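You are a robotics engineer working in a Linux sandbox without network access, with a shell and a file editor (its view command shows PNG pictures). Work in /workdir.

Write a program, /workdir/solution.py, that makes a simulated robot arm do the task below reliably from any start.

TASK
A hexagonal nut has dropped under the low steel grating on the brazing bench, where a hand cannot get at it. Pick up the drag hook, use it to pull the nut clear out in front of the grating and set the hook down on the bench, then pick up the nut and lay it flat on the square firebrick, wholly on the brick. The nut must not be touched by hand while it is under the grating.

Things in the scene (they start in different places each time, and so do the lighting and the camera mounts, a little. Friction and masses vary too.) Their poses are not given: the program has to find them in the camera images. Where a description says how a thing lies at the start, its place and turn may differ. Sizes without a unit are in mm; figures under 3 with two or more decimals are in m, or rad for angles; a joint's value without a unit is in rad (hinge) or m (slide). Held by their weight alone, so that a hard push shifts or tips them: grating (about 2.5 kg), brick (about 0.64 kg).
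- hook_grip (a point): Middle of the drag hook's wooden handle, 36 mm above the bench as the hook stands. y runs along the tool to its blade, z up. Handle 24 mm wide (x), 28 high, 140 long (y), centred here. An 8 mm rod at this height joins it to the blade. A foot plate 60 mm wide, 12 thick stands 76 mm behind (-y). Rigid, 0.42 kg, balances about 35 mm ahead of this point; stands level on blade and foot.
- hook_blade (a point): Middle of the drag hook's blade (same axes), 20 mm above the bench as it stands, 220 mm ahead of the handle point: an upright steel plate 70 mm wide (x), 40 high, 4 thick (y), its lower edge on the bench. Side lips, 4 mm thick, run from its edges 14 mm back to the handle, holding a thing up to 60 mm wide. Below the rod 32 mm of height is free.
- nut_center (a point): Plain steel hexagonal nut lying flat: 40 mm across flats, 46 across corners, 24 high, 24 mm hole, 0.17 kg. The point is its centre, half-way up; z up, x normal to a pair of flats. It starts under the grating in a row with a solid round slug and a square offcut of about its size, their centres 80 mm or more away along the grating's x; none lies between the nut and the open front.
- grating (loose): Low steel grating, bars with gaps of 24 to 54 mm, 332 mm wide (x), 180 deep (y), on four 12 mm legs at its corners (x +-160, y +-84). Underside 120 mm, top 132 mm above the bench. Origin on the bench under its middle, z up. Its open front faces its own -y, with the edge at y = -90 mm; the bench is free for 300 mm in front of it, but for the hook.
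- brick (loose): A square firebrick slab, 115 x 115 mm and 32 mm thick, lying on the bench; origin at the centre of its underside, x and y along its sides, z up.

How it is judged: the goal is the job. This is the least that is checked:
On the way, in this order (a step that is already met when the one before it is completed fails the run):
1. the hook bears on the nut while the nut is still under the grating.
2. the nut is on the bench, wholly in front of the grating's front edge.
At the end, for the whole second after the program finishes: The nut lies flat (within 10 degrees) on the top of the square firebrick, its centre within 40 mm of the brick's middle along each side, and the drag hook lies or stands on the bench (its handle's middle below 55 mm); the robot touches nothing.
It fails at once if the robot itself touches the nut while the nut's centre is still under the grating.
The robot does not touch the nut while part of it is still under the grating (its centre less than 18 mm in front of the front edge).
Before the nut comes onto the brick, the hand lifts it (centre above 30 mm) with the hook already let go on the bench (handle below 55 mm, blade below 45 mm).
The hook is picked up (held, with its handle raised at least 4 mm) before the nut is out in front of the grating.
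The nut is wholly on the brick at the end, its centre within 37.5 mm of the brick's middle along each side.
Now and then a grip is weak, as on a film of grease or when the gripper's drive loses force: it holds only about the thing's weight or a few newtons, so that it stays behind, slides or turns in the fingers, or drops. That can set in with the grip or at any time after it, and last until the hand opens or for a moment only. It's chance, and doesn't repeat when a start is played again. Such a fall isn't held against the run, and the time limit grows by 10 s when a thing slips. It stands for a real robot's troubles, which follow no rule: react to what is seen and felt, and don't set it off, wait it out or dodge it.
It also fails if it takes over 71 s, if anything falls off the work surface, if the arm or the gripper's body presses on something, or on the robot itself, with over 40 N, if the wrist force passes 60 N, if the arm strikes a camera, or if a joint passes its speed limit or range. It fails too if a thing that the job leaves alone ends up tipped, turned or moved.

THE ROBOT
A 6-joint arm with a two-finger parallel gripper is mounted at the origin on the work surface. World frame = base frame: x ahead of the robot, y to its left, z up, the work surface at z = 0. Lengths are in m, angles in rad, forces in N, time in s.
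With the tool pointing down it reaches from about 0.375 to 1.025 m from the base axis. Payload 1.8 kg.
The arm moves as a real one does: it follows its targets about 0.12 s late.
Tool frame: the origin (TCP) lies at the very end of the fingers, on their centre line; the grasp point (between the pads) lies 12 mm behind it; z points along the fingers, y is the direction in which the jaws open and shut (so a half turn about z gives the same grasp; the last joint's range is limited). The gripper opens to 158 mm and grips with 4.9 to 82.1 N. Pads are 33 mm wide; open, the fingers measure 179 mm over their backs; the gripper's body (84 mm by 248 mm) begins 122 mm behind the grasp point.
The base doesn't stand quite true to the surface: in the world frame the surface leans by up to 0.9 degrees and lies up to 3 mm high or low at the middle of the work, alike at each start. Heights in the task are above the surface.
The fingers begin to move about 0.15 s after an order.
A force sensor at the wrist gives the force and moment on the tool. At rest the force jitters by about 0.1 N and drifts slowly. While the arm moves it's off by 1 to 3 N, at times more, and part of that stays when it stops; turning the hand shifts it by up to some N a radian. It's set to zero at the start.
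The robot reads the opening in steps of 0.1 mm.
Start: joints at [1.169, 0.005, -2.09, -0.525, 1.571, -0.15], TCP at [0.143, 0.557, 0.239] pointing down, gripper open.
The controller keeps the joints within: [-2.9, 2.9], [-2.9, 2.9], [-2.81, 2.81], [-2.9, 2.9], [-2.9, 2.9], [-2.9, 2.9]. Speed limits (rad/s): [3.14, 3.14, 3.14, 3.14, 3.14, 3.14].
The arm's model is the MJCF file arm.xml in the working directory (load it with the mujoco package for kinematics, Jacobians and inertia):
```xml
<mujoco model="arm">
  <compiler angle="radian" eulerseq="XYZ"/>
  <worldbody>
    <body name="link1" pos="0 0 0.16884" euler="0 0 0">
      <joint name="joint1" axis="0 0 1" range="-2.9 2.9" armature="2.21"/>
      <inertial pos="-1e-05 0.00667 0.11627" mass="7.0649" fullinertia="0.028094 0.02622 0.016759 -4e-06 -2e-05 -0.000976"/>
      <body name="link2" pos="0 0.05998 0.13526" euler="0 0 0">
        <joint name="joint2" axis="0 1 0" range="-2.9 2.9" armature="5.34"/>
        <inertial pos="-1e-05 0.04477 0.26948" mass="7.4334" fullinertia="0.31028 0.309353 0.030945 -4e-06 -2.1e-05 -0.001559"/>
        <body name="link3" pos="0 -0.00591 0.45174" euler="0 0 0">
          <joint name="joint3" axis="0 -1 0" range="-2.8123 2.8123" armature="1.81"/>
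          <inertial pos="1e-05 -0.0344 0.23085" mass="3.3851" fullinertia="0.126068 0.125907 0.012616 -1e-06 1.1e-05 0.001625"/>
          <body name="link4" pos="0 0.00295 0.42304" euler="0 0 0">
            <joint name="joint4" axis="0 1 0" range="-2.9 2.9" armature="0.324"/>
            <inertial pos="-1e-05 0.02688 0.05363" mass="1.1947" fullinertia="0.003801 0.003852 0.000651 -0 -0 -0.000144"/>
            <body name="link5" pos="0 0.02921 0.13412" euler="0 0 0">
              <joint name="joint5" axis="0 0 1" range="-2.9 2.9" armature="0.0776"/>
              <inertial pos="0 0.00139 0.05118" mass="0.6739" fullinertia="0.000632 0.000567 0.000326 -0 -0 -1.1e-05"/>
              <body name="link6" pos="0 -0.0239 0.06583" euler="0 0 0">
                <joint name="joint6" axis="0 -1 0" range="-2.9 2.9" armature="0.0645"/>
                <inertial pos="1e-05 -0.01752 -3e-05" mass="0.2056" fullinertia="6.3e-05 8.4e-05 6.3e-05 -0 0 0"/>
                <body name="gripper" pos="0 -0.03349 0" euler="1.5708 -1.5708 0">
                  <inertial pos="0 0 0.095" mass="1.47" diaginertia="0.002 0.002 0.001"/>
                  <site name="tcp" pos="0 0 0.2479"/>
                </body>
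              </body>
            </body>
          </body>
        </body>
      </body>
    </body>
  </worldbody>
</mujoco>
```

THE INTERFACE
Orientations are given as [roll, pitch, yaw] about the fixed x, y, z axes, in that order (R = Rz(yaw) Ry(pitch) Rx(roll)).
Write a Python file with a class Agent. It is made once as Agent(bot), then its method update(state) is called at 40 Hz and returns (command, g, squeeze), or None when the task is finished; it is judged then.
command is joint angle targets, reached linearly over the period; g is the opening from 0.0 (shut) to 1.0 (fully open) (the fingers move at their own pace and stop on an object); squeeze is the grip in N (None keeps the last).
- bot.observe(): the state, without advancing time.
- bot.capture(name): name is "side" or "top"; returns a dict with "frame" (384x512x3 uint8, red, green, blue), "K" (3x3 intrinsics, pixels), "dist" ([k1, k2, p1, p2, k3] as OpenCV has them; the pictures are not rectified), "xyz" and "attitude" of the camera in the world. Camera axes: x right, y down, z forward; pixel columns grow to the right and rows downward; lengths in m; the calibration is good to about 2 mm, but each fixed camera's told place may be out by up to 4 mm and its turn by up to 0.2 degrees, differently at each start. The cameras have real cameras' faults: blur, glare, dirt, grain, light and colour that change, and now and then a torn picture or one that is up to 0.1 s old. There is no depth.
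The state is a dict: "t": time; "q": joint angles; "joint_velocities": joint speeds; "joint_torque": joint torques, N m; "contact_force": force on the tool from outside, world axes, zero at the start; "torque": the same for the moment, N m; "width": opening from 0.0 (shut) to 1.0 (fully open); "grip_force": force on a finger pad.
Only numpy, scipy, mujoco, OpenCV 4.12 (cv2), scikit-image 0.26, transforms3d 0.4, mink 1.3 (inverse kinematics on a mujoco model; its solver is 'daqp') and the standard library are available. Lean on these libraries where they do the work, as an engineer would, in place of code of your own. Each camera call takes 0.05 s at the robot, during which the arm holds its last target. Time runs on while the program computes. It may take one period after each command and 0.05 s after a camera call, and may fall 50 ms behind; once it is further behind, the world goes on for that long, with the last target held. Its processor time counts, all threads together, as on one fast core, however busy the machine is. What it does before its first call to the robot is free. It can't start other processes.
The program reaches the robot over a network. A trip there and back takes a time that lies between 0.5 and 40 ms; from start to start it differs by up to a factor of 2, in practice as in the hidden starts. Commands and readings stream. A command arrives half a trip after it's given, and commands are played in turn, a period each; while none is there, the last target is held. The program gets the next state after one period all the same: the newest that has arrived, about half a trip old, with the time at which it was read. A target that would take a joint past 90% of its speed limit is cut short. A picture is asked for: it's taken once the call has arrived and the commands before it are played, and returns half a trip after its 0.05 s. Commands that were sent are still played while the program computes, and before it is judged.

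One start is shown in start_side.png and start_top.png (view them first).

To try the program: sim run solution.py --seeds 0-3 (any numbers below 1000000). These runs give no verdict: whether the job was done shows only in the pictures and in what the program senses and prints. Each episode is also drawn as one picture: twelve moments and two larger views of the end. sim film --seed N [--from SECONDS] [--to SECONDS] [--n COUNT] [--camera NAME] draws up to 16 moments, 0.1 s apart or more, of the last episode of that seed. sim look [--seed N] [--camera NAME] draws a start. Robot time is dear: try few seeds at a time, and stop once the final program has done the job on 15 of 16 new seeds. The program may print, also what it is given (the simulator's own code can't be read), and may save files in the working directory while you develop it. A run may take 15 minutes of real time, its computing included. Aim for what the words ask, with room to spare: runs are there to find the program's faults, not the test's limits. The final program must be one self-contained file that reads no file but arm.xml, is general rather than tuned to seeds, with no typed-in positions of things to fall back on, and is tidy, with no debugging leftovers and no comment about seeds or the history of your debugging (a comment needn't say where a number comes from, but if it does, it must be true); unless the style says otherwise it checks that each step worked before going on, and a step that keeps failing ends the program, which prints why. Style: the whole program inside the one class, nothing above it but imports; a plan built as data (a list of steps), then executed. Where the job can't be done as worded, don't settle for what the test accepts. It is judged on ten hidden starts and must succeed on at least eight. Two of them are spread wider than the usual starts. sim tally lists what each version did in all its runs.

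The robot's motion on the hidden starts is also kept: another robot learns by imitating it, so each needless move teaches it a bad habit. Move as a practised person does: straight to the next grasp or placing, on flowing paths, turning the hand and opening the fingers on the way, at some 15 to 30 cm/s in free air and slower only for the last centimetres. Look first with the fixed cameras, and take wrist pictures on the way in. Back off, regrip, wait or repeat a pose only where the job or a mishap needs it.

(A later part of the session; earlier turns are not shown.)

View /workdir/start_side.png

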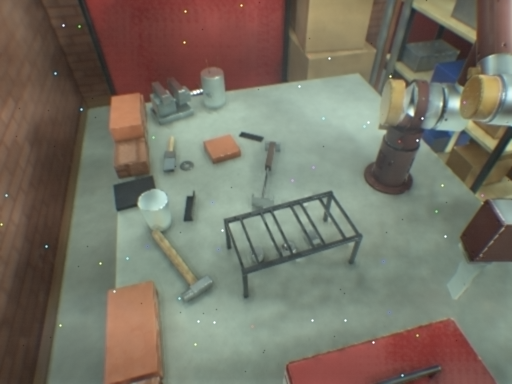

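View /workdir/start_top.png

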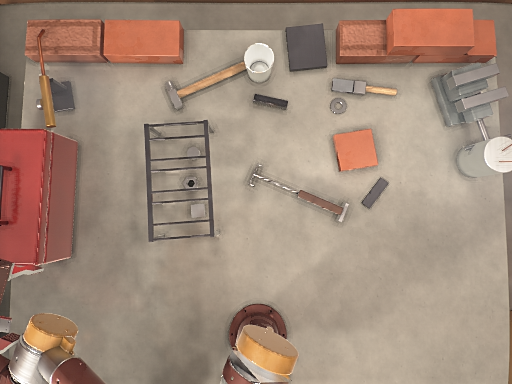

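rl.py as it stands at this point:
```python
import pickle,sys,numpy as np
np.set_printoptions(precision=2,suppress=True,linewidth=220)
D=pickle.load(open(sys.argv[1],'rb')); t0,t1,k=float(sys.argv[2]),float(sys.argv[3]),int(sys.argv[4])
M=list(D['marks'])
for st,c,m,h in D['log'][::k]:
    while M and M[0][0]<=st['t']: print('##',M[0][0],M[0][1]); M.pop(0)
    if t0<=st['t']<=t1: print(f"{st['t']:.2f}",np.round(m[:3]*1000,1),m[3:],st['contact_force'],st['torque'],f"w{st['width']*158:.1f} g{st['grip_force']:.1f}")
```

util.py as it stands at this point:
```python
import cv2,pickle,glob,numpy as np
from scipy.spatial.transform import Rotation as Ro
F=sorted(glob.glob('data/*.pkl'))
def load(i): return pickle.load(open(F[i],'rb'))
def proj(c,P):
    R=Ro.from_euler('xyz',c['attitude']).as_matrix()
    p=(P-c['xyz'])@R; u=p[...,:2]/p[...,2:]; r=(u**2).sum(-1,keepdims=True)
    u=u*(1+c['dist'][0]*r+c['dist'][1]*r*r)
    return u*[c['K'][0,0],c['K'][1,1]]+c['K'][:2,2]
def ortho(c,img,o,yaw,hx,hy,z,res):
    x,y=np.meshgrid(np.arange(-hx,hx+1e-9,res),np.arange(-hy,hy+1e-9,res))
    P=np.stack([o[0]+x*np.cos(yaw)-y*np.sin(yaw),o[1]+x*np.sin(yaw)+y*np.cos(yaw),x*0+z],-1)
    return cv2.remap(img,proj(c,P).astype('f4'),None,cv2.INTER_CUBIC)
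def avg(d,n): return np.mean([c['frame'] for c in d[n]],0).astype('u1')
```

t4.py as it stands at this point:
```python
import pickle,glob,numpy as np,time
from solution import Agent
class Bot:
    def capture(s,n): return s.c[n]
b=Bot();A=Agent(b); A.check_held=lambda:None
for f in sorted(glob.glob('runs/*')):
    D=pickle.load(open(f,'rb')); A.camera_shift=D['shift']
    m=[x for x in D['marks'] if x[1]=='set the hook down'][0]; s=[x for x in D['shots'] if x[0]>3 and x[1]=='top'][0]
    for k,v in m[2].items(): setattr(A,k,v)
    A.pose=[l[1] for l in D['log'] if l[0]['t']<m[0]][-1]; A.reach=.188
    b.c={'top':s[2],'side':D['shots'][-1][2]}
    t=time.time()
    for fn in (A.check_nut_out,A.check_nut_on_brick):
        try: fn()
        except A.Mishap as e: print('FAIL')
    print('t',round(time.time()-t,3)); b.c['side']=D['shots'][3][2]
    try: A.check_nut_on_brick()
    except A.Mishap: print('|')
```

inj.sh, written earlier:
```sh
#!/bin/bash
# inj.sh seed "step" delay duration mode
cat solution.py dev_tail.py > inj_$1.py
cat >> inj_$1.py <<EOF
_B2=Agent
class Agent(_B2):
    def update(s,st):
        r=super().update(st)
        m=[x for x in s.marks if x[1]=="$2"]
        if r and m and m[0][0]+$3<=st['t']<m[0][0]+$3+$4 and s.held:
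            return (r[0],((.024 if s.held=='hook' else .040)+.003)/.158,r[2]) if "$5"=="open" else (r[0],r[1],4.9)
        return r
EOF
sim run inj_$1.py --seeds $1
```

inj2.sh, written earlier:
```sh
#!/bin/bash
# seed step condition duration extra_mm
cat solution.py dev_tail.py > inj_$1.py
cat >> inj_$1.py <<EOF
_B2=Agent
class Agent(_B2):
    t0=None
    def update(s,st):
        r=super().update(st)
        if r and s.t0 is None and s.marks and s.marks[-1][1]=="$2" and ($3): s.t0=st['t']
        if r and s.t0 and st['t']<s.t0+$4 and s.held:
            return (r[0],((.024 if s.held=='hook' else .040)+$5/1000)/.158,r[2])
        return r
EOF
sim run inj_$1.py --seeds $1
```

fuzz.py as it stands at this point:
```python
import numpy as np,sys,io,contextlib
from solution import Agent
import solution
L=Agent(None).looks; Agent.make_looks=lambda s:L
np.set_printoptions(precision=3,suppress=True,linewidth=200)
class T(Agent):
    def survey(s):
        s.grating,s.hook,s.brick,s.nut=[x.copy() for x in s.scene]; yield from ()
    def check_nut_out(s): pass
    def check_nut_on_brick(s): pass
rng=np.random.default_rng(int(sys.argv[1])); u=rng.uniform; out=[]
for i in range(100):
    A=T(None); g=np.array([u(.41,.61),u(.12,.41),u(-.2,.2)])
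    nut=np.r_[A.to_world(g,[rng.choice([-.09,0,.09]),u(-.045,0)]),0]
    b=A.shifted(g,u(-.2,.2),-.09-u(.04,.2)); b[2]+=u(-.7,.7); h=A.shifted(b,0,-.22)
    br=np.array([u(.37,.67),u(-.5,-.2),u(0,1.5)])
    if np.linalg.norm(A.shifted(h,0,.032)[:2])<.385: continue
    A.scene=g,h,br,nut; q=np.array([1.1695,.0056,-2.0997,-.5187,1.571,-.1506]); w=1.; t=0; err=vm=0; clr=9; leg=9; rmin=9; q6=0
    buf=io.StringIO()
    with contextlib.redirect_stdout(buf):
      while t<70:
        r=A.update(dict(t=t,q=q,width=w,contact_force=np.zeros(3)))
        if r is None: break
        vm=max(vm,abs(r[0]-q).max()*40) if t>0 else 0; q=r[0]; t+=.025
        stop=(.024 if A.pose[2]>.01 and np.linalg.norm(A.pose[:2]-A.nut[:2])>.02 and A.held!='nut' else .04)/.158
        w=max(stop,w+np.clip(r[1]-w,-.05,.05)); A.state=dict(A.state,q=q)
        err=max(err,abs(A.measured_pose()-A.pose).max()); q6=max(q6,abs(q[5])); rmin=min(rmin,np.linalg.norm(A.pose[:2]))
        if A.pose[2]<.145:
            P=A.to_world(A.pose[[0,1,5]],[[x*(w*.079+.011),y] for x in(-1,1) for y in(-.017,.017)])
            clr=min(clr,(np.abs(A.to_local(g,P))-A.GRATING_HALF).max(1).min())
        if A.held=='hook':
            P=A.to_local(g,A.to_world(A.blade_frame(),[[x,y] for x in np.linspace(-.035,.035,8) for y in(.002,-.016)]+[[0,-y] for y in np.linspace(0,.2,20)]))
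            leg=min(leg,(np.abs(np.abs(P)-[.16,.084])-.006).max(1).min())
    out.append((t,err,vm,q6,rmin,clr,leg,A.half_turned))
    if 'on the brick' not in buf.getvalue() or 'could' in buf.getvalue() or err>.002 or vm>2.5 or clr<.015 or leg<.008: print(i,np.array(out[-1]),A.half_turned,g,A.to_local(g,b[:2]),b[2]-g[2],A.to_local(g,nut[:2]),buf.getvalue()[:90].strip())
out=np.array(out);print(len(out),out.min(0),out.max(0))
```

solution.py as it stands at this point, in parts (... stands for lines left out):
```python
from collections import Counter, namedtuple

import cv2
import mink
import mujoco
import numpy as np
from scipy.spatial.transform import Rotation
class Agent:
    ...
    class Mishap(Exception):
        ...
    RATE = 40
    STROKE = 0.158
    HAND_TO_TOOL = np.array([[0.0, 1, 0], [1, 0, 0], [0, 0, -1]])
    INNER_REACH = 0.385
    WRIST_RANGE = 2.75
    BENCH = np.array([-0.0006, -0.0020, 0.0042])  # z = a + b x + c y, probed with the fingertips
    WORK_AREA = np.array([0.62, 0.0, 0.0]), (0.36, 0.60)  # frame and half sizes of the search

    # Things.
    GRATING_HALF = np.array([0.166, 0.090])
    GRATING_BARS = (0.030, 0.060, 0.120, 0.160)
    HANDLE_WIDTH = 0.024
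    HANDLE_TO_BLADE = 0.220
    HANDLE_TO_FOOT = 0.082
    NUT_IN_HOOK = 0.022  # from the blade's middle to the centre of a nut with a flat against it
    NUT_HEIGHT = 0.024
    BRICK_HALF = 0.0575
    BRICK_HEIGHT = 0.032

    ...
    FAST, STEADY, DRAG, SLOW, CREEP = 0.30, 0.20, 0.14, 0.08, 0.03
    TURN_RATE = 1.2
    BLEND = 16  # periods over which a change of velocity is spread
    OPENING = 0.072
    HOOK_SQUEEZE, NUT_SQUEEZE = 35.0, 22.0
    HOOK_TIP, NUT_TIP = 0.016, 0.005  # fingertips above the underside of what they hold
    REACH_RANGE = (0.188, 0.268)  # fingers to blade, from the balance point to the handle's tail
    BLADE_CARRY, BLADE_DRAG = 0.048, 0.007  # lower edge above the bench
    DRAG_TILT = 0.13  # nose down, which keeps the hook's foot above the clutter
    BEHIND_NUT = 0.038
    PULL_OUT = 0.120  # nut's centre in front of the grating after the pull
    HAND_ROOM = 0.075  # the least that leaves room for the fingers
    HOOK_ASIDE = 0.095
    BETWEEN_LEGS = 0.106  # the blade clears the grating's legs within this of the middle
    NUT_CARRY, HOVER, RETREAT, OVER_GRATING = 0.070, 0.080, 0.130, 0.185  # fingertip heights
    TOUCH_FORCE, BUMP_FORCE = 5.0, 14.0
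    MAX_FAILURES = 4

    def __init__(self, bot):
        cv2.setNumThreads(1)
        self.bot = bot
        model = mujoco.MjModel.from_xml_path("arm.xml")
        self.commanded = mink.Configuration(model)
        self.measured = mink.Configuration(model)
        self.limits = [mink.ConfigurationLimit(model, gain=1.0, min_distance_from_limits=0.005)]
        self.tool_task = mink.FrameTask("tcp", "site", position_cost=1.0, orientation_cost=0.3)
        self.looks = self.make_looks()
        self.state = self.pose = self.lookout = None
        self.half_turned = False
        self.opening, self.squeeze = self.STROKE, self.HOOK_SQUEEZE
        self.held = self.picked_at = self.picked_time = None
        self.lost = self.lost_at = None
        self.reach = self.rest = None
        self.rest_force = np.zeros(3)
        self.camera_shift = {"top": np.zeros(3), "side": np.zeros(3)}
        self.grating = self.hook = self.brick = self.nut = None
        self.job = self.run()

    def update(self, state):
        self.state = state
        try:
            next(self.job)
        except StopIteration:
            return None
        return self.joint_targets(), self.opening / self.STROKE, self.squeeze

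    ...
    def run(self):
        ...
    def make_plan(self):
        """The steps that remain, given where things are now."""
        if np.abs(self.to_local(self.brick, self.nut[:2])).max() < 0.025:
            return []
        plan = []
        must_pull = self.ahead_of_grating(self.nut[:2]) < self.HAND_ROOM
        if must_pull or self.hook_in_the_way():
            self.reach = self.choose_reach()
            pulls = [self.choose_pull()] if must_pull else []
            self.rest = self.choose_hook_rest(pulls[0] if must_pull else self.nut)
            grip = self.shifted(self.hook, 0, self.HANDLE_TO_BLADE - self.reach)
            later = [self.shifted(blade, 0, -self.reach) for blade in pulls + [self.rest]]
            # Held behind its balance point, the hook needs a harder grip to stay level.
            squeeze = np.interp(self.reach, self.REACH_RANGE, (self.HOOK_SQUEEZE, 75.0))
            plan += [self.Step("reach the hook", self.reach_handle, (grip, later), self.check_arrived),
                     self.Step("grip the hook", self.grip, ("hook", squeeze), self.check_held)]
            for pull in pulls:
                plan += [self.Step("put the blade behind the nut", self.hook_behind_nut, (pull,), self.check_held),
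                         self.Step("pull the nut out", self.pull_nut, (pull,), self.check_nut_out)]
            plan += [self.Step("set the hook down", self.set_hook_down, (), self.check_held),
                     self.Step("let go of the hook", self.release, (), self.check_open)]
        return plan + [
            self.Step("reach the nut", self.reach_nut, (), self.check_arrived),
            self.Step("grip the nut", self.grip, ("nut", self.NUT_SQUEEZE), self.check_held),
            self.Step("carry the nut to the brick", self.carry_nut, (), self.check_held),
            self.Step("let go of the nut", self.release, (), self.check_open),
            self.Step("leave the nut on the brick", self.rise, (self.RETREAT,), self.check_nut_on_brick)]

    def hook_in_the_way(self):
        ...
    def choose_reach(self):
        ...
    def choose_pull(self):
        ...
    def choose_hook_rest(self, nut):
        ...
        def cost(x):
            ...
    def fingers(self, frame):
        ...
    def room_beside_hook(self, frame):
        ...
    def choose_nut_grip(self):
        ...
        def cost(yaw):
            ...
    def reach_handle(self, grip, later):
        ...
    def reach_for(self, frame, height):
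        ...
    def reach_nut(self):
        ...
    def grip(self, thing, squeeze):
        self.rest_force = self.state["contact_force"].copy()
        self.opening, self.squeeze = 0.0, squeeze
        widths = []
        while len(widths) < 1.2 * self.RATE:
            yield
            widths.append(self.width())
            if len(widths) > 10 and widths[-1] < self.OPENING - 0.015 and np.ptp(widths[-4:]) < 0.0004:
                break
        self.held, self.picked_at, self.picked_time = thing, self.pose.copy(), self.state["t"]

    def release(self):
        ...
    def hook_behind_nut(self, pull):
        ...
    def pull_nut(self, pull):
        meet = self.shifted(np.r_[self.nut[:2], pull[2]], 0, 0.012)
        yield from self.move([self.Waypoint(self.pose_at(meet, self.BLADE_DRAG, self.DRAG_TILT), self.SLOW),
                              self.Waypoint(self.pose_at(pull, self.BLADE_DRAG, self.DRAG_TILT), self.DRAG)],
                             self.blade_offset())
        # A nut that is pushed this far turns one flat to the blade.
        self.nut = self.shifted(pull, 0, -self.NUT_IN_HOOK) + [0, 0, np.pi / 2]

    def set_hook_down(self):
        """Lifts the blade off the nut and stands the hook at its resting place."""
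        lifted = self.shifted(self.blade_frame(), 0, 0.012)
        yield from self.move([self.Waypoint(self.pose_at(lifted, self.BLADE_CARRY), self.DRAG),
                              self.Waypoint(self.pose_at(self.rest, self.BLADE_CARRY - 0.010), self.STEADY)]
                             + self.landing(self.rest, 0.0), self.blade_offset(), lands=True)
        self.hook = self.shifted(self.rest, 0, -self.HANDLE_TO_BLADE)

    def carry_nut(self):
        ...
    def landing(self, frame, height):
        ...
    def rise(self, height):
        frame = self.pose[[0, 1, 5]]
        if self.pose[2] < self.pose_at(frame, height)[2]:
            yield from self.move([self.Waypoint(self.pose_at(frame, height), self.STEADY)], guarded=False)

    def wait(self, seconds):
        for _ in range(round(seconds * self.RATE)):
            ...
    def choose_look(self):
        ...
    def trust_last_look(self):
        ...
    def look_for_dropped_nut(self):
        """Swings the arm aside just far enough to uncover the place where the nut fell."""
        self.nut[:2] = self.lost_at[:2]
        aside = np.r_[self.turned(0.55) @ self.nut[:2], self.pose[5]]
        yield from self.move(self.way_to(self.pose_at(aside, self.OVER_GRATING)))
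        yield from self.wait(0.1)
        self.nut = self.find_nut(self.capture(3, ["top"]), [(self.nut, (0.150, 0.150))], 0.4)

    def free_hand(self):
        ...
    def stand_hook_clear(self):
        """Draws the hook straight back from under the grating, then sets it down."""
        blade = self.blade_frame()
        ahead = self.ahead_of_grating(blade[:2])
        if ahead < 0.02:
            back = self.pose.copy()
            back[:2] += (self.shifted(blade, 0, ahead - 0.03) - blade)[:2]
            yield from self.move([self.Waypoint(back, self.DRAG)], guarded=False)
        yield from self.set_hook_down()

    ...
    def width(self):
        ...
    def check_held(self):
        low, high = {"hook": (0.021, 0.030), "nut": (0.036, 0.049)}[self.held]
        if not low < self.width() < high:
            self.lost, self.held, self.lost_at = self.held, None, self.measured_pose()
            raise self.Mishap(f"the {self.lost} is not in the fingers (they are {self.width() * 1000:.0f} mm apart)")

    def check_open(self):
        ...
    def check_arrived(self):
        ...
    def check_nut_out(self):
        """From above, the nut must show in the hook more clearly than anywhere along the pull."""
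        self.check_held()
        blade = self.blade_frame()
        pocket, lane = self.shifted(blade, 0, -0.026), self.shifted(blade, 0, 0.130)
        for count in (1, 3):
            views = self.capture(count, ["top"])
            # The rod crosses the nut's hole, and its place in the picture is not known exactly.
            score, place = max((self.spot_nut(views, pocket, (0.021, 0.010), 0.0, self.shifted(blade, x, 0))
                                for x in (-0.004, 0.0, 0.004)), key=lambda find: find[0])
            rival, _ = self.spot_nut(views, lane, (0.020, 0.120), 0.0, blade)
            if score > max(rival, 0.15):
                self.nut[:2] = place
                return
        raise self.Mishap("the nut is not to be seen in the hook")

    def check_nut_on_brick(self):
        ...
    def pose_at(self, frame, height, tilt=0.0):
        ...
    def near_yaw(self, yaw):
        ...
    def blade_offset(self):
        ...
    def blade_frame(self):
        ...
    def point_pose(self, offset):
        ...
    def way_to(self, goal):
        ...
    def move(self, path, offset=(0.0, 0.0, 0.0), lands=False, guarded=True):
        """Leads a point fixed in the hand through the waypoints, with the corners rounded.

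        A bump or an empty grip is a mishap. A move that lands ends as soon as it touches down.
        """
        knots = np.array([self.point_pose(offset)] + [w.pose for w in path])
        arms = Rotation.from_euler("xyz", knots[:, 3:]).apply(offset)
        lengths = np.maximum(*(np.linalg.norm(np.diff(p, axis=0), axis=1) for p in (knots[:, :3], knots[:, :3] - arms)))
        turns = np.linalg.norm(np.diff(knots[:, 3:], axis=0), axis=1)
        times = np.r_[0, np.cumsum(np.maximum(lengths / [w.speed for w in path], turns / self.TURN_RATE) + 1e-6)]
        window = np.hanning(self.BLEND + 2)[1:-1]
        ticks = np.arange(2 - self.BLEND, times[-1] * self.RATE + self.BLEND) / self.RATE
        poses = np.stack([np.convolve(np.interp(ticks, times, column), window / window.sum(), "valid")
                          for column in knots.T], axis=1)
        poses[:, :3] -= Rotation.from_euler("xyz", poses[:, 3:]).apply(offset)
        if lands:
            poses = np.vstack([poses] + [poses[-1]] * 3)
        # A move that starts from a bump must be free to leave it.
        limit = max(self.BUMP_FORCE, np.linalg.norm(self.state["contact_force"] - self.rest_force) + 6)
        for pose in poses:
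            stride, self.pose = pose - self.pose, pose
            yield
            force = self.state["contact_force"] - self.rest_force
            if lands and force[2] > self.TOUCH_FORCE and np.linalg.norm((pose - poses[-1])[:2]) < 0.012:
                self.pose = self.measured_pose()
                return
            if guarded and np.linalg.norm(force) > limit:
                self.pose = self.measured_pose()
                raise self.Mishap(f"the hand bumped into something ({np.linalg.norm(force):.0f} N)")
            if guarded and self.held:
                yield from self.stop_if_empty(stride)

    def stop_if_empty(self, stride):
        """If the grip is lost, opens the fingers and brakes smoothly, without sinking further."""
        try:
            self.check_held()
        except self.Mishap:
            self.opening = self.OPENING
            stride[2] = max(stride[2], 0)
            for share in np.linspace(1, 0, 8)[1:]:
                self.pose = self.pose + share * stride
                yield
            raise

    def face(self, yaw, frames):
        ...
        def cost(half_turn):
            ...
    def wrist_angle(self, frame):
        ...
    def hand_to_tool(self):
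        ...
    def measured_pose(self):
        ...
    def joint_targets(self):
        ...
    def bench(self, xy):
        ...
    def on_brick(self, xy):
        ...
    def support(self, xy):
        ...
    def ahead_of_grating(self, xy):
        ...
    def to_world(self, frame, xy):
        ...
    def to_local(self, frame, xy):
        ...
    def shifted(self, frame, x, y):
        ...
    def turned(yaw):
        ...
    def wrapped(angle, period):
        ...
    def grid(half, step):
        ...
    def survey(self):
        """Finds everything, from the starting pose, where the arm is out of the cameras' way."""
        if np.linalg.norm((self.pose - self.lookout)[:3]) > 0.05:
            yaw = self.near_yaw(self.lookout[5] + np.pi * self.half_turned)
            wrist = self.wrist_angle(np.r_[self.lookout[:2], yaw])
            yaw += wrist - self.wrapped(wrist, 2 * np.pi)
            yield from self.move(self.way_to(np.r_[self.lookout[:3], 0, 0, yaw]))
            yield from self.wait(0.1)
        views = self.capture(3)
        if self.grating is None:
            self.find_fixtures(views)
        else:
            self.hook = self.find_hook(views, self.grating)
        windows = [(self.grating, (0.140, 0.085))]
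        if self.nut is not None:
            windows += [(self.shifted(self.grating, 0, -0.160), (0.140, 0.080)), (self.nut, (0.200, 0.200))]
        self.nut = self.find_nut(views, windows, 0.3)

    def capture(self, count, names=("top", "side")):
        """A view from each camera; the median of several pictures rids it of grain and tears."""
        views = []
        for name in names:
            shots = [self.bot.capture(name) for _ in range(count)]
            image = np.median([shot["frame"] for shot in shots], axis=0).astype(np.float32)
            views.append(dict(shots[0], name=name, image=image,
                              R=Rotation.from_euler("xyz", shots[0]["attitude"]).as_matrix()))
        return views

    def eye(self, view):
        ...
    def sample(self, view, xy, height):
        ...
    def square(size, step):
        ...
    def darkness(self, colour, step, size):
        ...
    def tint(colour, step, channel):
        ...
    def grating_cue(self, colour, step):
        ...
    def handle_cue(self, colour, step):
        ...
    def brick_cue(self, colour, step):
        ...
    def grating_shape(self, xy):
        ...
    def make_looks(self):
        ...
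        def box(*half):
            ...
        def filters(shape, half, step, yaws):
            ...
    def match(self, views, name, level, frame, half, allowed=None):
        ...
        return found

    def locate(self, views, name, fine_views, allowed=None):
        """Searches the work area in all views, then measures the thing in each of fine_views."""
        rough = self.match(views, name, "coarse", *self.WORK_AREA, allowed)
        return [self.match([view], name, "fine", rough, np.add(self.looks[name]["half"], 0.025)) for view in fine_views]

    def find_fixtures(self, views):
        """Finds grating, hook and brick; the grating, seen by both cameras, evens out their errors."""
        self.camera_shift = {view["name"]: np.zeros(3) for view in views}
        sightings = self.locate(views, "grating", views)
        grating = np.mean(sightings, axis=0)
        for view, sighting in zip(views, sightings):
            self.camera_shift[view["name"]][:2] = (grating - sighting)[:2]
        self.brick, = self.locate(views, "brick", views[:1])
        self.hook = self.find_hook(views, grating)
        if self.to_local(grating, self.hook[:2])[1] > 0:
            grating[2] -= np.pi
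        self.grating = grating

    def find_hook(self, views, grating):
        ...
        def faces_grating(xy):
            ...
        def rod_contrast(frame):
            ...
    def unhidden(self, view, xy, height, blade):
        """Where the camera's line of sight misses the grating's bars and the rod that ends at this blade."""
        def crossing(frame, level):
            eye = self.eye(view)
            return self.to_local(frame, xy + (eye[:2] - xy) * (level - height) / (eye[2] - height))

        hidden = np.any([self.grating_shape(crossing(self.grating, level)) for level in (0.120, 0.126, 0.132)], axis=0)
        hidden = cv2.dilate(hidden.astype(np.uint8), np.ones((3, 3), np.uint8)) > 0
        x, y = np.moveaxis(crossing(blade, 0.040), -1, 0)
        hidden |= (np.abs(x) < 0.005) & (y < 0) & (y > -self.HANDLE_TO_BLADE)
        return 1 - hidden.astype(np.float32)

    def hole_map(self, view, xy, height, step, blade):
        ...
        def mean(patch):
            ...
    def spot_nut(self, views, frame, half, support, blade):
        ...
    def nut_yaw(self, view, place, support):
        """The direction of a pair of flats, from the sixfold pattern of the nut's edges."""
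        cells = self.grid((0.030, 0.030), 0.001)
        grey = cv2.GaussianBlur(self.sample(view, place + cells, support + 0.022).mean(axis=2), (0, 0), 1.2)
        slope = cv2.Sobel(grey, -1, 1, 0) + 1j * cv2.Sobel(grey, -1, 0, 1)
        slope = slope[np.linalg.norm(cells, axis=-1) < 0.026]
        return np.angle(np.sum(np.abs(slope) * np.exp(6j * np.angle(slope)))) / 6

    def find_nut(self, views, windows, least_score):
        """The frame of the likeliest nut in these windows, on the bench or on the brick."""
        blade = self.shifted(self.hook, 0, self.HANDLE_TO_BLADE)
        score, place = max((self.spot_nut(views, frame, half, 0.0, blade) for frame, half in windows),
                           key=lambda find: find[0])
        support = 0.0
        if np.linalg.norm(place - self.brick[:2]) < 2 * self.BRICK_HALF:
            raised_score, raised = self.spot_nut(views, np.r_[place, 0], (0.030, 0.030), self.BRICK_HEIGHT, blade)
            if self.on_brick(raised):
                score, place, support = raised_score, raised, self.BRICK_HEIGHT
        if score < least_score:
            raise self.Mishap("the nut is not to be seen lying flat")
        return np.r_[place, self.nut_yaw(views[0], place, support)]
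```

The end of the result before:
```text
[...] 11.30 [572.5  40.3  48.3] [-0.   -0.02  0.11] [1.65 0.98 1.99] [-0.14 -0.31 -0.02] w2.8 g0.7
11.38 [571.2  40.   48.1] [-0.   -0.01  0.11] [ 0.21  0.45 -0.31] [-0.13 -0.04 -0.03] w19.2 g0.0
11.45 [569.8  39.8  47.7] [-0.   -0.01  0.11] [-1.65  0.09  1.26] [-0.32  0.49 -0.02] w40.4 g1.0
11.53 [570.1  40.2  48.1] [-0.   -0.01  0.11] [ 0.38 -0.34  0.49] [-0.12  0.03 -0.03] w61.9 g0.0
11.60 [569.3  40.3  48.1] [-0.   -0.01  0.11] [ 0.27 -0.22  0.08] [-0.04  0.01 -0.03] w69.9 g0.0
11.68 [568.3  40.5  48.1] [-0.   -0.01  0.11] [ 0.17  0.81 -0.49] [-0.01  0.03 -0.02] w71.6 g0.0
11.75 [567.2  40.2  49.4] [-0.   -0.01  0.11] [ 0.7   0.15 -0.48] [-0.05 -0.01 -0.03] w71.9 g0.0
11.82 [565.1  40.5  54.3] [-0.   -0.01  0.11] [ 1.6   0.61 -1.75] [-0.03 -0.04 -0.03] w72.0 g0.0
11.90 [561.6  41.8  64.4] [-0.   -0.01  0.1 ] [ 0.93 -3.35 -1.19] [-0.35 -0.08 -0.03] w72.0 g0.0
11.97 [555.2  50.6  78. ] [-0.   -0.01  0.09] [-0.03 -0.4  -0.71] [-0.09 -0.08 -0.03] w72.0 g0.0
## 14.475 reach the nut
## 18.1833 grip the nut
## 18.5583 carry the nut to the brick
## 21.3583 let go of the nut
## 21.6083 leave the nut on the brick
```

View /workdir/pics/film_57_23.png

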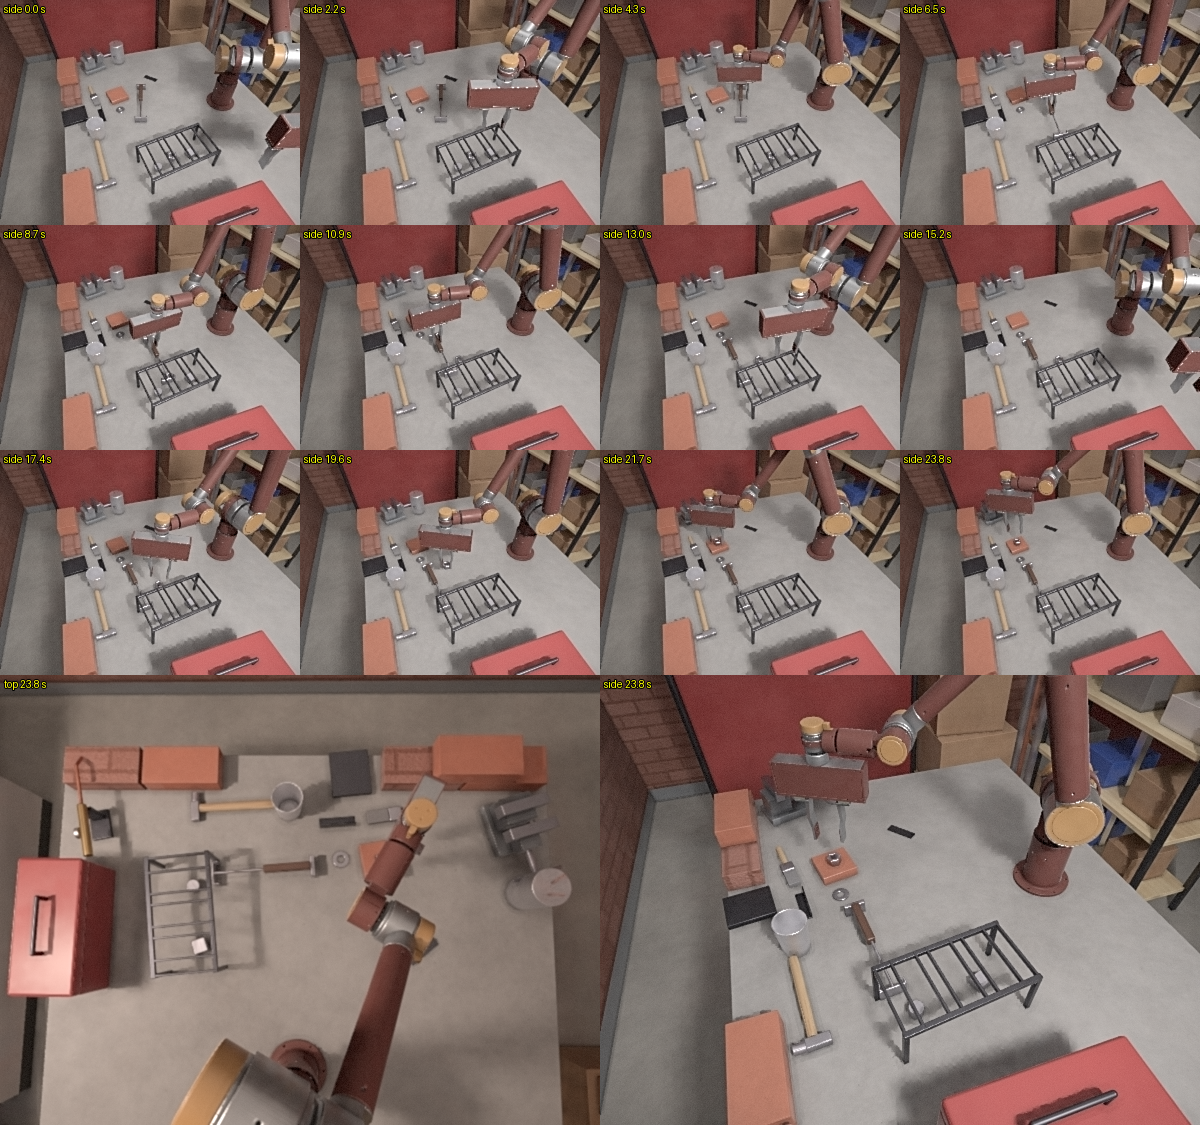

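```bash
cd /workdir; python - <<'E'
s=open('solution.py').read()
def rep(a,b):
    global s
    assert s.count(a)==1,(s.count(a),a); s=s.replace(a,b)
rep('''        low, high = {"hook": (0.021, 0.030)''','''        """Judges by the fingers' gap, which also narrows when the handle has slid to their tips."""
        low, high = {"hook": (0.0232, 0.030)''')
rep('''"""Draws the hook straight back from under the grating, then sets it down."""''','''"""Draws the hook back from under the grating and, as it may have shifted in the hand, lowers it slowly."""''')
rep('''guarded=False)
        yield from self.set_hook_down()
''','''guarded=False)
        standing = self.pose_at(self.blade_frame(), 0.0005)
        yield from self.move([self.Waypoint(standing, self.CREEP)], self.blade_offset(), lands=True)
''')
rep("self.reach = self.rest = None","self.reach = None")
rep("self.rest = self.choose_hook_rest(","rest = self.choose_hook_rest(")
rep("pulls + [self.rest]","pulls + [rest]")
rep("self.set_hook_down, (), ","self.set_hook_down, (rest,), ")
rep("def set_hook_down(self):","def set_hook_down(self, rest):")
s=s.replace("(self.rest, ","(rest, ")
open('solution.py','w').write(s)
E
grep -n "self.rest\b" solution.py; awk 'length>120' solution.py;  ./inj.sh 23 "pull the nut out" 0.35 0.3 open; ./inj2.sh 20 "put the blade behind the nut" "s.to_local(s.grating,s.blade_frame()[:2])[1]>s.to_local(s.grating,s.nut[:2])[1]-.02" 0.2 2
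```

```text
seed 23: ran (44.77 s, 0.89 s of it while the program computed)
  peaks (forces smoothed over 0.04 s; joint_speed as a share of its limit): {'wrist_N': 11.18, 'joint_speed': 0.45}
  printed:
    8.7 s: could not pull the nut out: the hook is not in the fingers (they are 23 mm apart)
    21.1 s: could not pull the nut out: the nut is not to be seen in the hook
    43.4 s: the nut is on the brick
    runs/16378817_13013.pkl grip widths [23.9, 23.8, 23.9, 40.0]
seed 23 drawn, picture: /workdir/pics/film_59_23.png
1 run
seed 20: ran (42.16 s, 0.96 s of it while the program computed)
  peaks (forces smoothed over 0.04 s; joint_speed as a share of its limit): {'wrist_N': 6.97, 'joint_speed': 0.45}
  printed:
    7.3 s: could not put the blade behind the nut: the hook is not in the fingers (they are 19 mm apart)
    18.2 s: could not pull the nut out: the nut is not to be seen in the hook
    40.8 s: the nut is on the brick
    runs/16444806_14615.pkl grip widths [23.9, 23.8, 23.9, 40.0]
seed 20 drawn, picture: /workdir/pics/film_60_20.png
1 run
```

```bash
cd /workdir; python - <<'E'
import pickle,cv2,numpy as np
from solution import Agent
from scipy.spatial.transform import Rotation
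A=Agent(None)
def mk(n,c): return dict(c,name=n,image=c['frame'].astype('f4'),R=Rotation.from_euler('xyz',c['attitude']).as_matrix())
D=pickle.load(open('runs/16378817_13013.pkl','rb')); g=D['marks'][0][2]['grating']; A.camera_shift=D['shift']
for m in D['marks']: print(round(m[0],1),m[1],A.to_local(g,m[2]['hook'][:2]).round(3),round(m[2]['hook'][2]-g[2],2),A.to_local(g,m[2]['nut'][:2]).round(3))
r=[];last=-9
for t,n,c in D['shots']:
    if n=='top' and t>last+1: last=t; r.append(np.exp(A.sample(mk(n,c),A.to_world(g,A.grid((.15,.24),.00075)+[0,-.15]),.024))-15)
cv2.imwrite('/tmp/o.png',np.hstack(r)[:,:,::-1].clip(0,255).astype('u1'))
E
```

View /tmp/o.png

```text
0.0 reach the hook [-0.035 -0.511] -0.41 [-0.001 -0.031]
4.4 grip the hook [-0.035 -0.511] -0.41 [-0.001 -0.031]
4.8 put the blade behind the nut [-0.035 -0.511] -0.41 [-0.001 -0.031]
7.7 pull the nut out [-0.035 -0.511] -0.41 [-0.001 -0.031]
11.6 reach the hook [-0.    -0.259] -0.06 [-0.159  0.083]
15.4 grip the hook [-0.    -0.259] -0.06 [-0.159  0.083]
15.9 put the blade behind the nut [-0.    -0.259] -0.06 [-0.159  0.083]
18.3 pull the nut out [-0.    -0.259] -0.06 [-0.159  0.083]
26.9 reach the hook [-0.037 -0.403] 0.24 [ 0.001 -0.063]
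30.9 grip the hook [-0.037 -0.403] 0.24 [ 0.001 -0.063]
31.3 put the blade behind the nut [-0.037 -0.403] 0.24 [ 0.001 -0.063]
33.5 pull the nut out [-0.037 -0.403] 0.24 [ 0.001 -0.063]
35.2 set the hook down [-0.037 -0.403] 0.24 [-0.004 -0.21 ]
37.2 let go of the hook [ 0.096 -0.315] 0.0 [-0.004 -0.21 ]
37.6 reach the nut [ 0.096 -0.315] 0.0 [-0.004 -0.21 ]
39.2 grip the nut [ 0.096 -0.315] 0.0 [-0.004 -0.21 ]
39.6 carry the nut to the brick [ 0.096 -0.315] 0.0 [-0.004 -0.21 ]
42.3 let go of the nut [ 0.096 -0.315] 0.0 [ 0.105 -0.57 ]
42.6 leave the nut on the brick [ 0.096 -0.315] 0.0 [ 0.105 -0.57 ]
```

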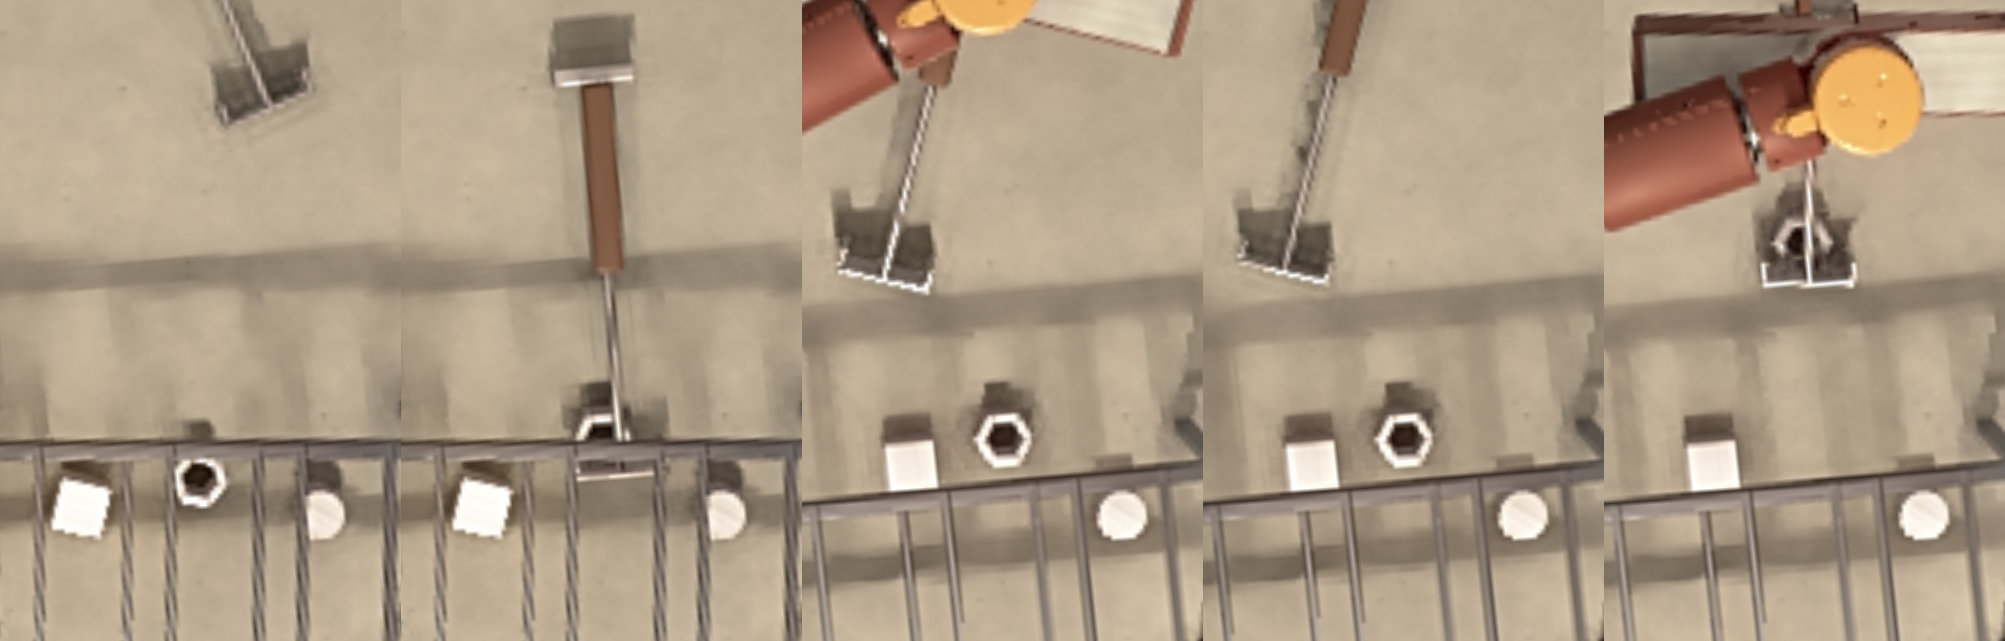

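```bash
cd /workdir; python - <<'E'
import pickle,glob,numpy as np,mujoco
m=mujoco.MjModel.from_xml_path('arm.xml'); d=mujoco.MjData(m)
for f in sorted(glob.glob('runs/*')):
    D=pickle.load(open(f,'rb')); L=D['log']; Fc=np.array([l[0]['contact_force'] for l in L]); H=[l[3] for l in L]; rest=np.zeros(3); E=[]
    for i in range(len(L)):
        if i and H[i] and not H[i-1]: rest=Fc[i-18]
        E.append(Fc[i]-rest)
    E=np.array(E); E3=(E[2:]+E[1:-1]+E[:-2])/3; hk=np.array([h=='hook' for h in H])
    s=''
    ms=[x for x in D['marks'] if x[1]=='set the hook down']
    if ms:
        st=[l[0] for l in L if l[0]['t']<ms[0][0]][-1]; d.qpos[:]=st['q']; mujoco.mj_kinematics(m,d)
        eye=D['shots'][0][2]['xyz']; u=np.r_[ms[0][2]['nut'][:2],.024]-eye; u/=np.linalg.norm(u)
        s=(np.linalg.norm(np.cross(d.xpos[4:8]-eye,u),axis=1).round(3),ms[0][2]['grating'].round(2))
    print(f[5:13],np.linalg.norm(E[:,:2],axis=1).max().round(1),np.linalg.norm(E3[:,:2],axis=1).max().round(1),np.linalg.norm(E3[hk[2:],:2],axis=1).max().round(1),*s)
E
python rl.py runs/16378817_13013.pkl 16.6 18.3 3 | grep -v '##'
```

```text
15129494 7.3 5.0 5.0 [0.153 0.097 0.137 0.139] [0.56 0.2  0.07]
15129822 8.2 4.8 4.8 [0.163 0.094 0.129 0.132] [ 0.49  0.2  -0.04]
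15228690 4.6 4.1 3.5 [0.203 0.084 0.084 0.093] [0.46 0.33 0.05]
15228955 7.4 5.0 5.0 [0.143 0.081 0.124 0.126] [0.57 0.29 0.02]
15229683 5.2 3.5 3.0 [0.176 0.067 0.085 0.092] [ 0.54  0.35 -0.06]
15230770 5.0 4.2 3.4 [0.186 0.07  0.08  0.088] [ 0.53  0.37 -0.05]
15257208 6.0 5.3 4.6 [0.18  0.078 0.1   0.107] [0.44 0.29 0.12]
15257216 5.1 4.1 3.7 [0.17  0.084 0.114 0.118] [0.53 0.28 0.07]
15258766 5.4 4.3 4.3 [0.19  0.083 0.096 0.104] [0.5  0.29 0.06]
15266399 6.8 5.6 3.2 [0.156 0.076 0.111 0.115] [ 0.52  0.29 -0.06]
15283506 4.4 3.8 3.8 [0.147 0.082 0.123 0.126] [0.53 0.27 0.03]
15285064 5.6 4.2 4.2 [0.17  0.091 0.122 0.125] [ 0.52  0.23 -0.11]
15286764 4.7 4.0 3.6 [0.202 0.086 0.088 0.096] [ 0.56  0.33 -0.08]
15293258 4.8 4.2 3.4 [0.204 0.094 0.099 0.106] [ 0.48  0.29 -0.06]
15500992 5.9 5.2 5.2 [0.161 0.082 0.116 0.12 ] [0.57 0.28 0.09]
15548343 9.6 4.4 3.9 [0.219 0.114 0.115 0.12 ] [ 0.52  0.3  -0.12]
15586401 5.0 3.8 3.5 [0.196 0.082 0.089 0.096] [ 0.55  0.31 -0.04]
15648199 5.3 4.2 3.0 [0.157 0.111 0.151 0.152] [0.57 0.15 0.06]
15705251 4.4 3.5 3.5 [0.175 0.093 0.12  0.124] [ 0.51  0.23 -0.1 ]
15745870 5.4 4.4 3.6 [0.204 0.083 0.08  0.089] [ 0.54  0.35 -0.03]
15824913 7.0 4.3 4.0 [0.177 0.08  0.105 0.11 ] [0.49 0.3  0.08]
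15856549 5.9 4.9 4.2 [0.142 0.089 0.133 0.135] [0.54 0.27 0.1 ]
15909720 5.2 4.6 4.5 [0.184 0.095 0.117 0.122] [ 0.47  0.2  -0.1 ]
16241031 17.7 8.8 3.6
16283388 7.8 4.1 3.8 [0.205 0.091 0.092 0.1  ] [0.48 0.33 0.  ]
16378817 13.3 12.6 12.6 [0.174 0.069 0.093 0.1  ] [0.44 0.31 0.11]
16444806 8.2 4.4 3.3 [0.176 0.081 0.106 0.112] [0.49 0.3  0.08]
16.67 [457.6  34.4  63.6] [-0.   -0.    0.09] [ 0.71 -0.39 -4.06] [-0.37 -0.17 -0.05] w23.8 g69.0
16.74 [447.7  43.9  62.5] [-0.    0.    0.11] [ 0.34 -0.6  -5.52] [-0.29  0.07 -0.02] w23.8 g69.0
16.82 [439.2  53.2  62. ] [0.   0.01 0.13] [ 1.64  0.58 -4.81] [-0.3  -0.01 -0.02] w23.8 g69.0
16.89 [431.2  62.6  62.1] [0.   0.01 0.15] [-0.04  0.45 -4.36] [-0.28 -0.06 -0.04] w23.8 g69.0
16.97 [423.4  71.7  62.1] [0.   0.01 0.17] [-1.5   0.62 -4.59] [-0.29  0.01 -0.02] w23.8 g69.0
17.04 [416.8  80.9  63. ] [-0.   0.   0.2] [-0.59  0.48 -4.55] [-0.29 -0.06 -0.03] w23.8 g69.0
17.12 [410.   90.   63.7] [-0.    0.    0.22] [-1.67  0.25 -3.61] [-0.3  -0.08 -0.03] w23.8 g69.0
17.19 [402.5  99.2  63.9] [-0.    0.    0.24] [-1.05 -0.43 -3.82] [-0.29 -0.06 -0.01] w23.8 g69.0
17.27 [394.7 108.3  64. ] [-0.    0.    0.26] [-0.45  0.33 -6.  ] [-0.3  -0.06 -0.03] w23.8 g69.0
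17.34 [387.  117.6  64.1] [-0.    0.    0.28] [-0.15  1.86 -3.99] [-0.29 -0.06 -0.03] w23.8 g69.0
17.42 [379.3 127.   64.2] [-0.   0.   0.3] [ 1.52  0.34 -4.31] [-0.3  -0.07 -0.03] w23.8 g69.0
17.49 [371.6 136.5  64.3] [-0.    0.    0.32] [-0.32 -1.24 -4.86] [-0.31 -0.06 -0.04] w23.8 g69.0
17.57 [366.6 140.6  65.1] [-0.02  0.    0.33] [  4.65 -11.6   -3.34] [-2.64 -1.17 -0.39] w23.8 g69.0
17.64 [361.8 151.   65.9] [-0.02 -0.    0.35] [ 4.23 -5.84 -2.61] [-1.97 -1.12 -0.35] w23.8 g69.0
17.72 [355.  163.   64.9] [-0.02 -0.    0.36] [ 1.65 -0.85 -6.09] [-0.73 -0.3  -0.2 ] w23.8 g69.0
17.79 [352.8 168.9  65.5] [-0.03 -0.    0.36] [ 1.45 -2.28 -2.95] [-1.09 -0.37 -0.08] w23.8 g69.0
17.87 [351.8 171.5  65. ] [-0.05 -0.01  0.36] [ 1.81 -4.41 -2.9 ] [-1.45 -0.71 -0.22] w23.8 g69.0
17.94 [349.4 173.2  62.9] [-0.07 -0.    0.36] [ 2.67 -4.6  -3.29] [-1.27 -0.5  -0.19] w23.8 g69.0
18.02 [348.3 174.   61.3] [-0.09 -0.    0.36] [ 2.62 -4.03 -3.37] [-1.28 -0.51 -0.15] w23.8 g69.0
18.09 [347.3 173.9  59.7] [-0.11 -0.    0.36] [ 1.85 -4.97 -3.47] [-1.47 -0.6  -0.19] w23.8 g69.0
18.17 [346.4 174.4  58.3] [-0.12  0.    0.36] [ 2.5  -4.96 -3.5 ] [-1.4  -0.54 -0.18] w23.8 g69.0
18.24 [346.1 175.4  57.7] [-0.13  0.    0.36] [ 1.62 -4.66 -4.02] [-1.23 -0.51 -0.16] w23.8 g69.0
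```

```bash
cd /workdir; python - <<'E'
s=open('solution.py').read()
def rep(a,b):
    global s
    assert s.count(a)==1,(s.count(a),a); s=s.replace(a,b)
def sub(a,z,b):
    global s
    i=s.index(a); j=s.index(z,i); s=s[:i]+b+s[j:]
rep("Counter, namedtuple","Counter, deque, namedtuple")
rep("    TOUCH_FORCE, BUMP_FORCE = 5.0, 14.0\n","    TOUCH_FORCE = 5.0\n    BUMP_FORCE = np.array([8.5, 12.0])  # sideways and vertical\n")
rep("    GRATING_BARS = (0.030, 0.060, 0.120, 0.160)\n","    GRATING_BARS = (0.030, 0.060, 0.120, 0.160)\n    GRATING_LEGS = (0.160, 0.084)\n")
rep("        self.rest_force = np.zeros(3)\n","        self.forces, self.rest_force = deque(maxlen=3), np.zeros(3)\n")
rep("        self.state = state\n",'        self.state = state\n        self.forces.append(state["contact_force"])\n')
rep('self.rest_force = self.state["contact_force"].copy()','self.rest_force = np.mean(self.forces, axis=0)')
rep('limit = max(self.BUMP_FORCE, np.linalg.norm(self.state["contact_force"] - self.rest_force) + 6)','limit = np.maximum(self.BUMP_FORCE, self.load() + 5)')
rep('''            force = self.state["contact_force"] - self.rest_force
            if lands and force[2] > self.TOUCH_FORCE and np.linalg''','''            touching = self.forces[-1][2] - self.rest_force[2] > self.TOUCH_FORCE
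            if lands and touching and np.linalg''')
rep("if guarded and np.linalg.norm(force) > limit:","if guarded and (self.load() > limit).any():")
rep("({np.linalg.norm(force):.0f} N)","({self.load().max():.0f} N)")
rep("    def stop_if_empty(",'''    def load(self):
        """The smoothed sideways and vertical force on the hand."""
        x, y, z = np.mean(self.forces, axis=0) - self.rest_force
        return np.array([np.hypot(x, y), abs(z)])

    def stop_if_empty(''')
rep('''        # A nut that is pushed this far turns one flat to the blade.
        self.nut = self.shifted(pull, 0, -self.NUT_IN_HOOK) + [0, 0, np.pi / 2]
''','')
rep('''                self.nut[:2] = place
''','''                # A nut that is pushed this far turns one flat to the blade.
                self.nut = np.r_[place, blade[2] + np.pi / 2]
''')
rep("self.shifted(blade, 0, -0.026), self","self.shifted(blade, 0, -self.NUT_IN_HOOK - 0.004), self")
rep("self.held = self.picked_at = self.picked_time = None","self.held = self.picked = self.picked_at = self.picked_time = None")
rep('self.held, self.picked_at, self.picked_time = thing, self.pose.copy(), self.state["t"]','self.held = self.picked = thing\n        self.picked_at, self.picked_time = self.pose.copy(), self.state["t"]')
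sub("        if self.grating is None:","    def capture",'''        self.find_fixtures(views)
        if self.nut is None:
            self.nut = self.find_nut(views, self.grating, (0.130, 0.070), 0.3)
        elif self.picked == "nut":
            self.nut = self.find_nut(views, self.nut, (0.200, 0.200), 0.4)
        else:
            # The hook moves the nut only along its lane. Hook and rail together can hide it there,
            # and then a pull from where it last lay sweeps it up all the same.
            lane = self.shifted(self.grating, self.to_local(self.grating, self.nut[:2])[0], -0.085)
            with suppress(self.Mishap):
                self.nut = self.find_nut(views, lane, (0.045, 0.155), 0.4)

''')
rep("from collections import Counter, deque, namedtuple\n","from collections import Counter, deque, namedtuple\nfrom contextlib import suppress\n")
rep("[(self.nut, (0.150, 0.150))], 0.4","self.nut, (0.150, 0.150), 0.4")
rep('''views, windows, least_score):
        """The frame of the likeliest nut in these windows,''','''views, frame, half, least_score):
        """The frame of the likeliest nut in a window,''')
sub("        score, place = max((self.spot_nut(views, frame, half","        support = 0.0","        score, place = self.spot_nut(views, frame, half, 0.0, blade)\n")
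sub('''        """Where the camera's line of sight''',"        def crossing",'''        """Where the camera's line of sight misses the grating and the rod that ends at this blade."""
''')
rep("        x, y = np.moveaxis(crossing(blade",'''        for level in np.arange(0, 0.120, 0.015):
            off_leg = np.abs(np.abs(crossing(self.grating, level)) - self.GRATING_LEGS)
            hidden |= np.maximum(off_leg[..., 0], off_leg[..., 1]) < 0.010
        x, y = np.moveaxis(crossing(blade''')
rep("def find_fixtures(","def find_big_things("); rep("self.find_fixtures(","self.find_big_things(")
open('solution.py','w').write(s)
E
cat > t6.py <<'E'
import pickle,glob,numpy as np,time
from util import F,load
from solution import Agent
class Bot:
    def capture(s,n): s.k+=1; return s.d[n][s.k%3]
b=Bot();A=Agent(b); b.k=0
def both(vs,fr,half):
    bl=A.shifted(A.hook,0,.22); xy=A.to_world(fr,A.grid(np.add(half,.021),.0015))
    S=sum(np.maximum(A.hole_map(v,xy,.022,.0015,bl),0) for v in vs)[14:-14,14:-14]; xy=xy[14:-14,14:-14]
    p=xy[np.unravel_index(S.argmax(),S.shape)]
    return f"{A.to_local(A.grating,p).round(3)} {S.max():.2f}/{S[np.linalg.norm(xy-p,axis=-1)>.03].max():.2f}"
for i in range(len(F)):
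    b.d=load(i); vs=A.capture(3); A.find_big_things(vs); print(i,both(vs,A.grating,(.13,.07)),end=' | ')
print()
for f in sorted(glob.glob('runs/*')):
    D=pickle.load(open(f,'rb')); S=D['shots']; n0=D['marks'][0][2]['nut']
    for j in range(6,len(S)-5):
        if [x[1] for x in S[j:j+6]]==['top']*3+['side']*3 and S[j][0]==S[j+5][0]:
            b.d={n:[x[2] for x in S[j:j+6] if x[1]==n] for n in('top','side')}; vs=A.capture(3); A.find_big_things(vs)
            print(f,round(S[j][0],1),(A.grating-D['marks'][0][2]['grating']).round(3),both(vs,A.shifted(A.grating,A.to_local(A.grating,n0[:2])[0],-.085),(.045,.155)))
E
python t6.py; python t4.py | grep -c FAIL; sed -i 's/def check_nut_out(s): pass/def check_nut_out(s): b=s.blade_frame(); s.nut=s.shifted(b,0,-.022)+[0,0,np.pi\/2]/' fuzz.py; python fuzz.py 3;  awk 'length>120' solution.py; ./inj.sh 23 "pull the nut out" 0.35 0.3 open
```

```text
0 [ 0.086 -0.021] 1.02/0.21 | 1 [ 0.002 -0.033] 0.92/0.24 | 2 [ 0.002 -0.021] 1.72/0.22 | 3 [ 0.089 -0.021] 1.24/0.12 | 4 [-0.005 -0.008] 1.36/0.18 | 5 [-0.092 -0.01 ] 2.08/0.21 | 6 [-0.088 -0.039] 1.01/0.31 | 7 [ 0.087 -0.027] 1.46/0.19 | 8 [-0.087 -0.011] 1.07/0.16 | 9 [-0.007 -0.024] 1.05/0.20 | 10 [ 0.09  -0.037] 0.88/0.15 | 11 [ 0.092 -0.028] 0.74/0.12 | 12 [-0.09  -0.031] 1.37/0.35 | 13 [-0.092 -0.009] 0.69/0.11 | 14 [ 0.   -0.02] 0.91/0.13 | 15 [ 0.002 -0.009] 1.43/0.28 | 16 [-0.087 -0.039] 0.77/0.23 | 17 [-0.004 -0.032] 0.83/0.22 | 18 [ 0.094 -0.012] 0.90/0.24 | 19 [-0.005 -0.008] 1.60/0.19 | 20 [-0.088 -0.008] 1.38/0.22 | 21 [ 0.096 -0.017] 0.72/0.33 | 22 [ 0.    -0.022] 1.66/0.23 | 23 [-0.001 -0.031] 1.79/0.25 | 
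runs/15500992_22731.pkl 10.2 [0. 0. 0.] [ 0.    -0.019] 0.79/0.11
runs/15548343_23961.pkl 13.1 [0. 0. 0.] [ 0.012 -0.168] 0.87/0.31
runs/15705251_27439.pkl 8.9 [0. 0. 0.] [ 0.094 -0.012] 0.91/0.21
runs/15824913_29819.pkl 10.4 [0. 0. 0.] [-0.007 -0.01 ] 1.06/0.34
runs/15824913_29819.pkl 23.8 [0. 0. 0.] [-0.006 -0.009] 1.80/0.17
runs/16241031_10312.pkl 14.5 [-0.     0.001  0.   ] [ 0.001 -0.177] 0.99/0.15
runs/16378817_13013.pkl 11.6 [0. 0. 0.] [-0.002 -0.094] 0.50/0.25
runs/16378817_13013.pkl 26.9 [-0.013  0.027 -0.096] [ 0.02  -0.088] 1.82/0.27
runs/16444806_14615.pkl 10.4 [0. 0. 0.] [-0.007 -0.01 ] 1.06/0.29
runs/16444806_14615.pkl 23.5 [0. 0. 0.] [-0.006 -0.009] 1.82/0.17
3
76 [15.175  0.     1.02   1.523  0.367  0.026  0.021  0.   ] [18.05   0.     1.726  2.672  0.516  0.082  0.034  0.   ]
seed 23: ran (44.02 s, 0.92 s of it while the program computed)
  peaks (forces smoothed over 0.04 s; joint_speed as a share of its limit): {'wrist_N': 6.47, 'joint_speed': 0.45}
  printed:
    8.7 s: could not pull the nut out: the hook is not in the fingers (they are 23 mm apart)
    18.8 s: could not pull the nut out: the nut is not to be seen in the hook
    37.3 s: could not carry the nut to the brick: the nut is not in the fingers (they are 22 mm apart)
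    42.7 s: the nut is on the brick
    runs/16655819_16308.pkl grip widths [23.9, 23.9, 23.9, 39.9, 40.0]
seed 23 drawn, picture: /workdir/pics/film_61_23.png
1 run
Traceback (most recent call last):
  File "/workdir/t4.py", line 8, in <module>
    m=[x for x in D['marks'] if x[1]=='set the hook down'][0]; s=[x for x in D['shots'] if x[0]>3 and x[1]=='top'][0]
      ~~~~~~~~~~~~~~~~~~~~~~~~~~~~~~~~~~~~~~~~~~~~~~~~~~~~^^^
IndexError: list index out of range
```

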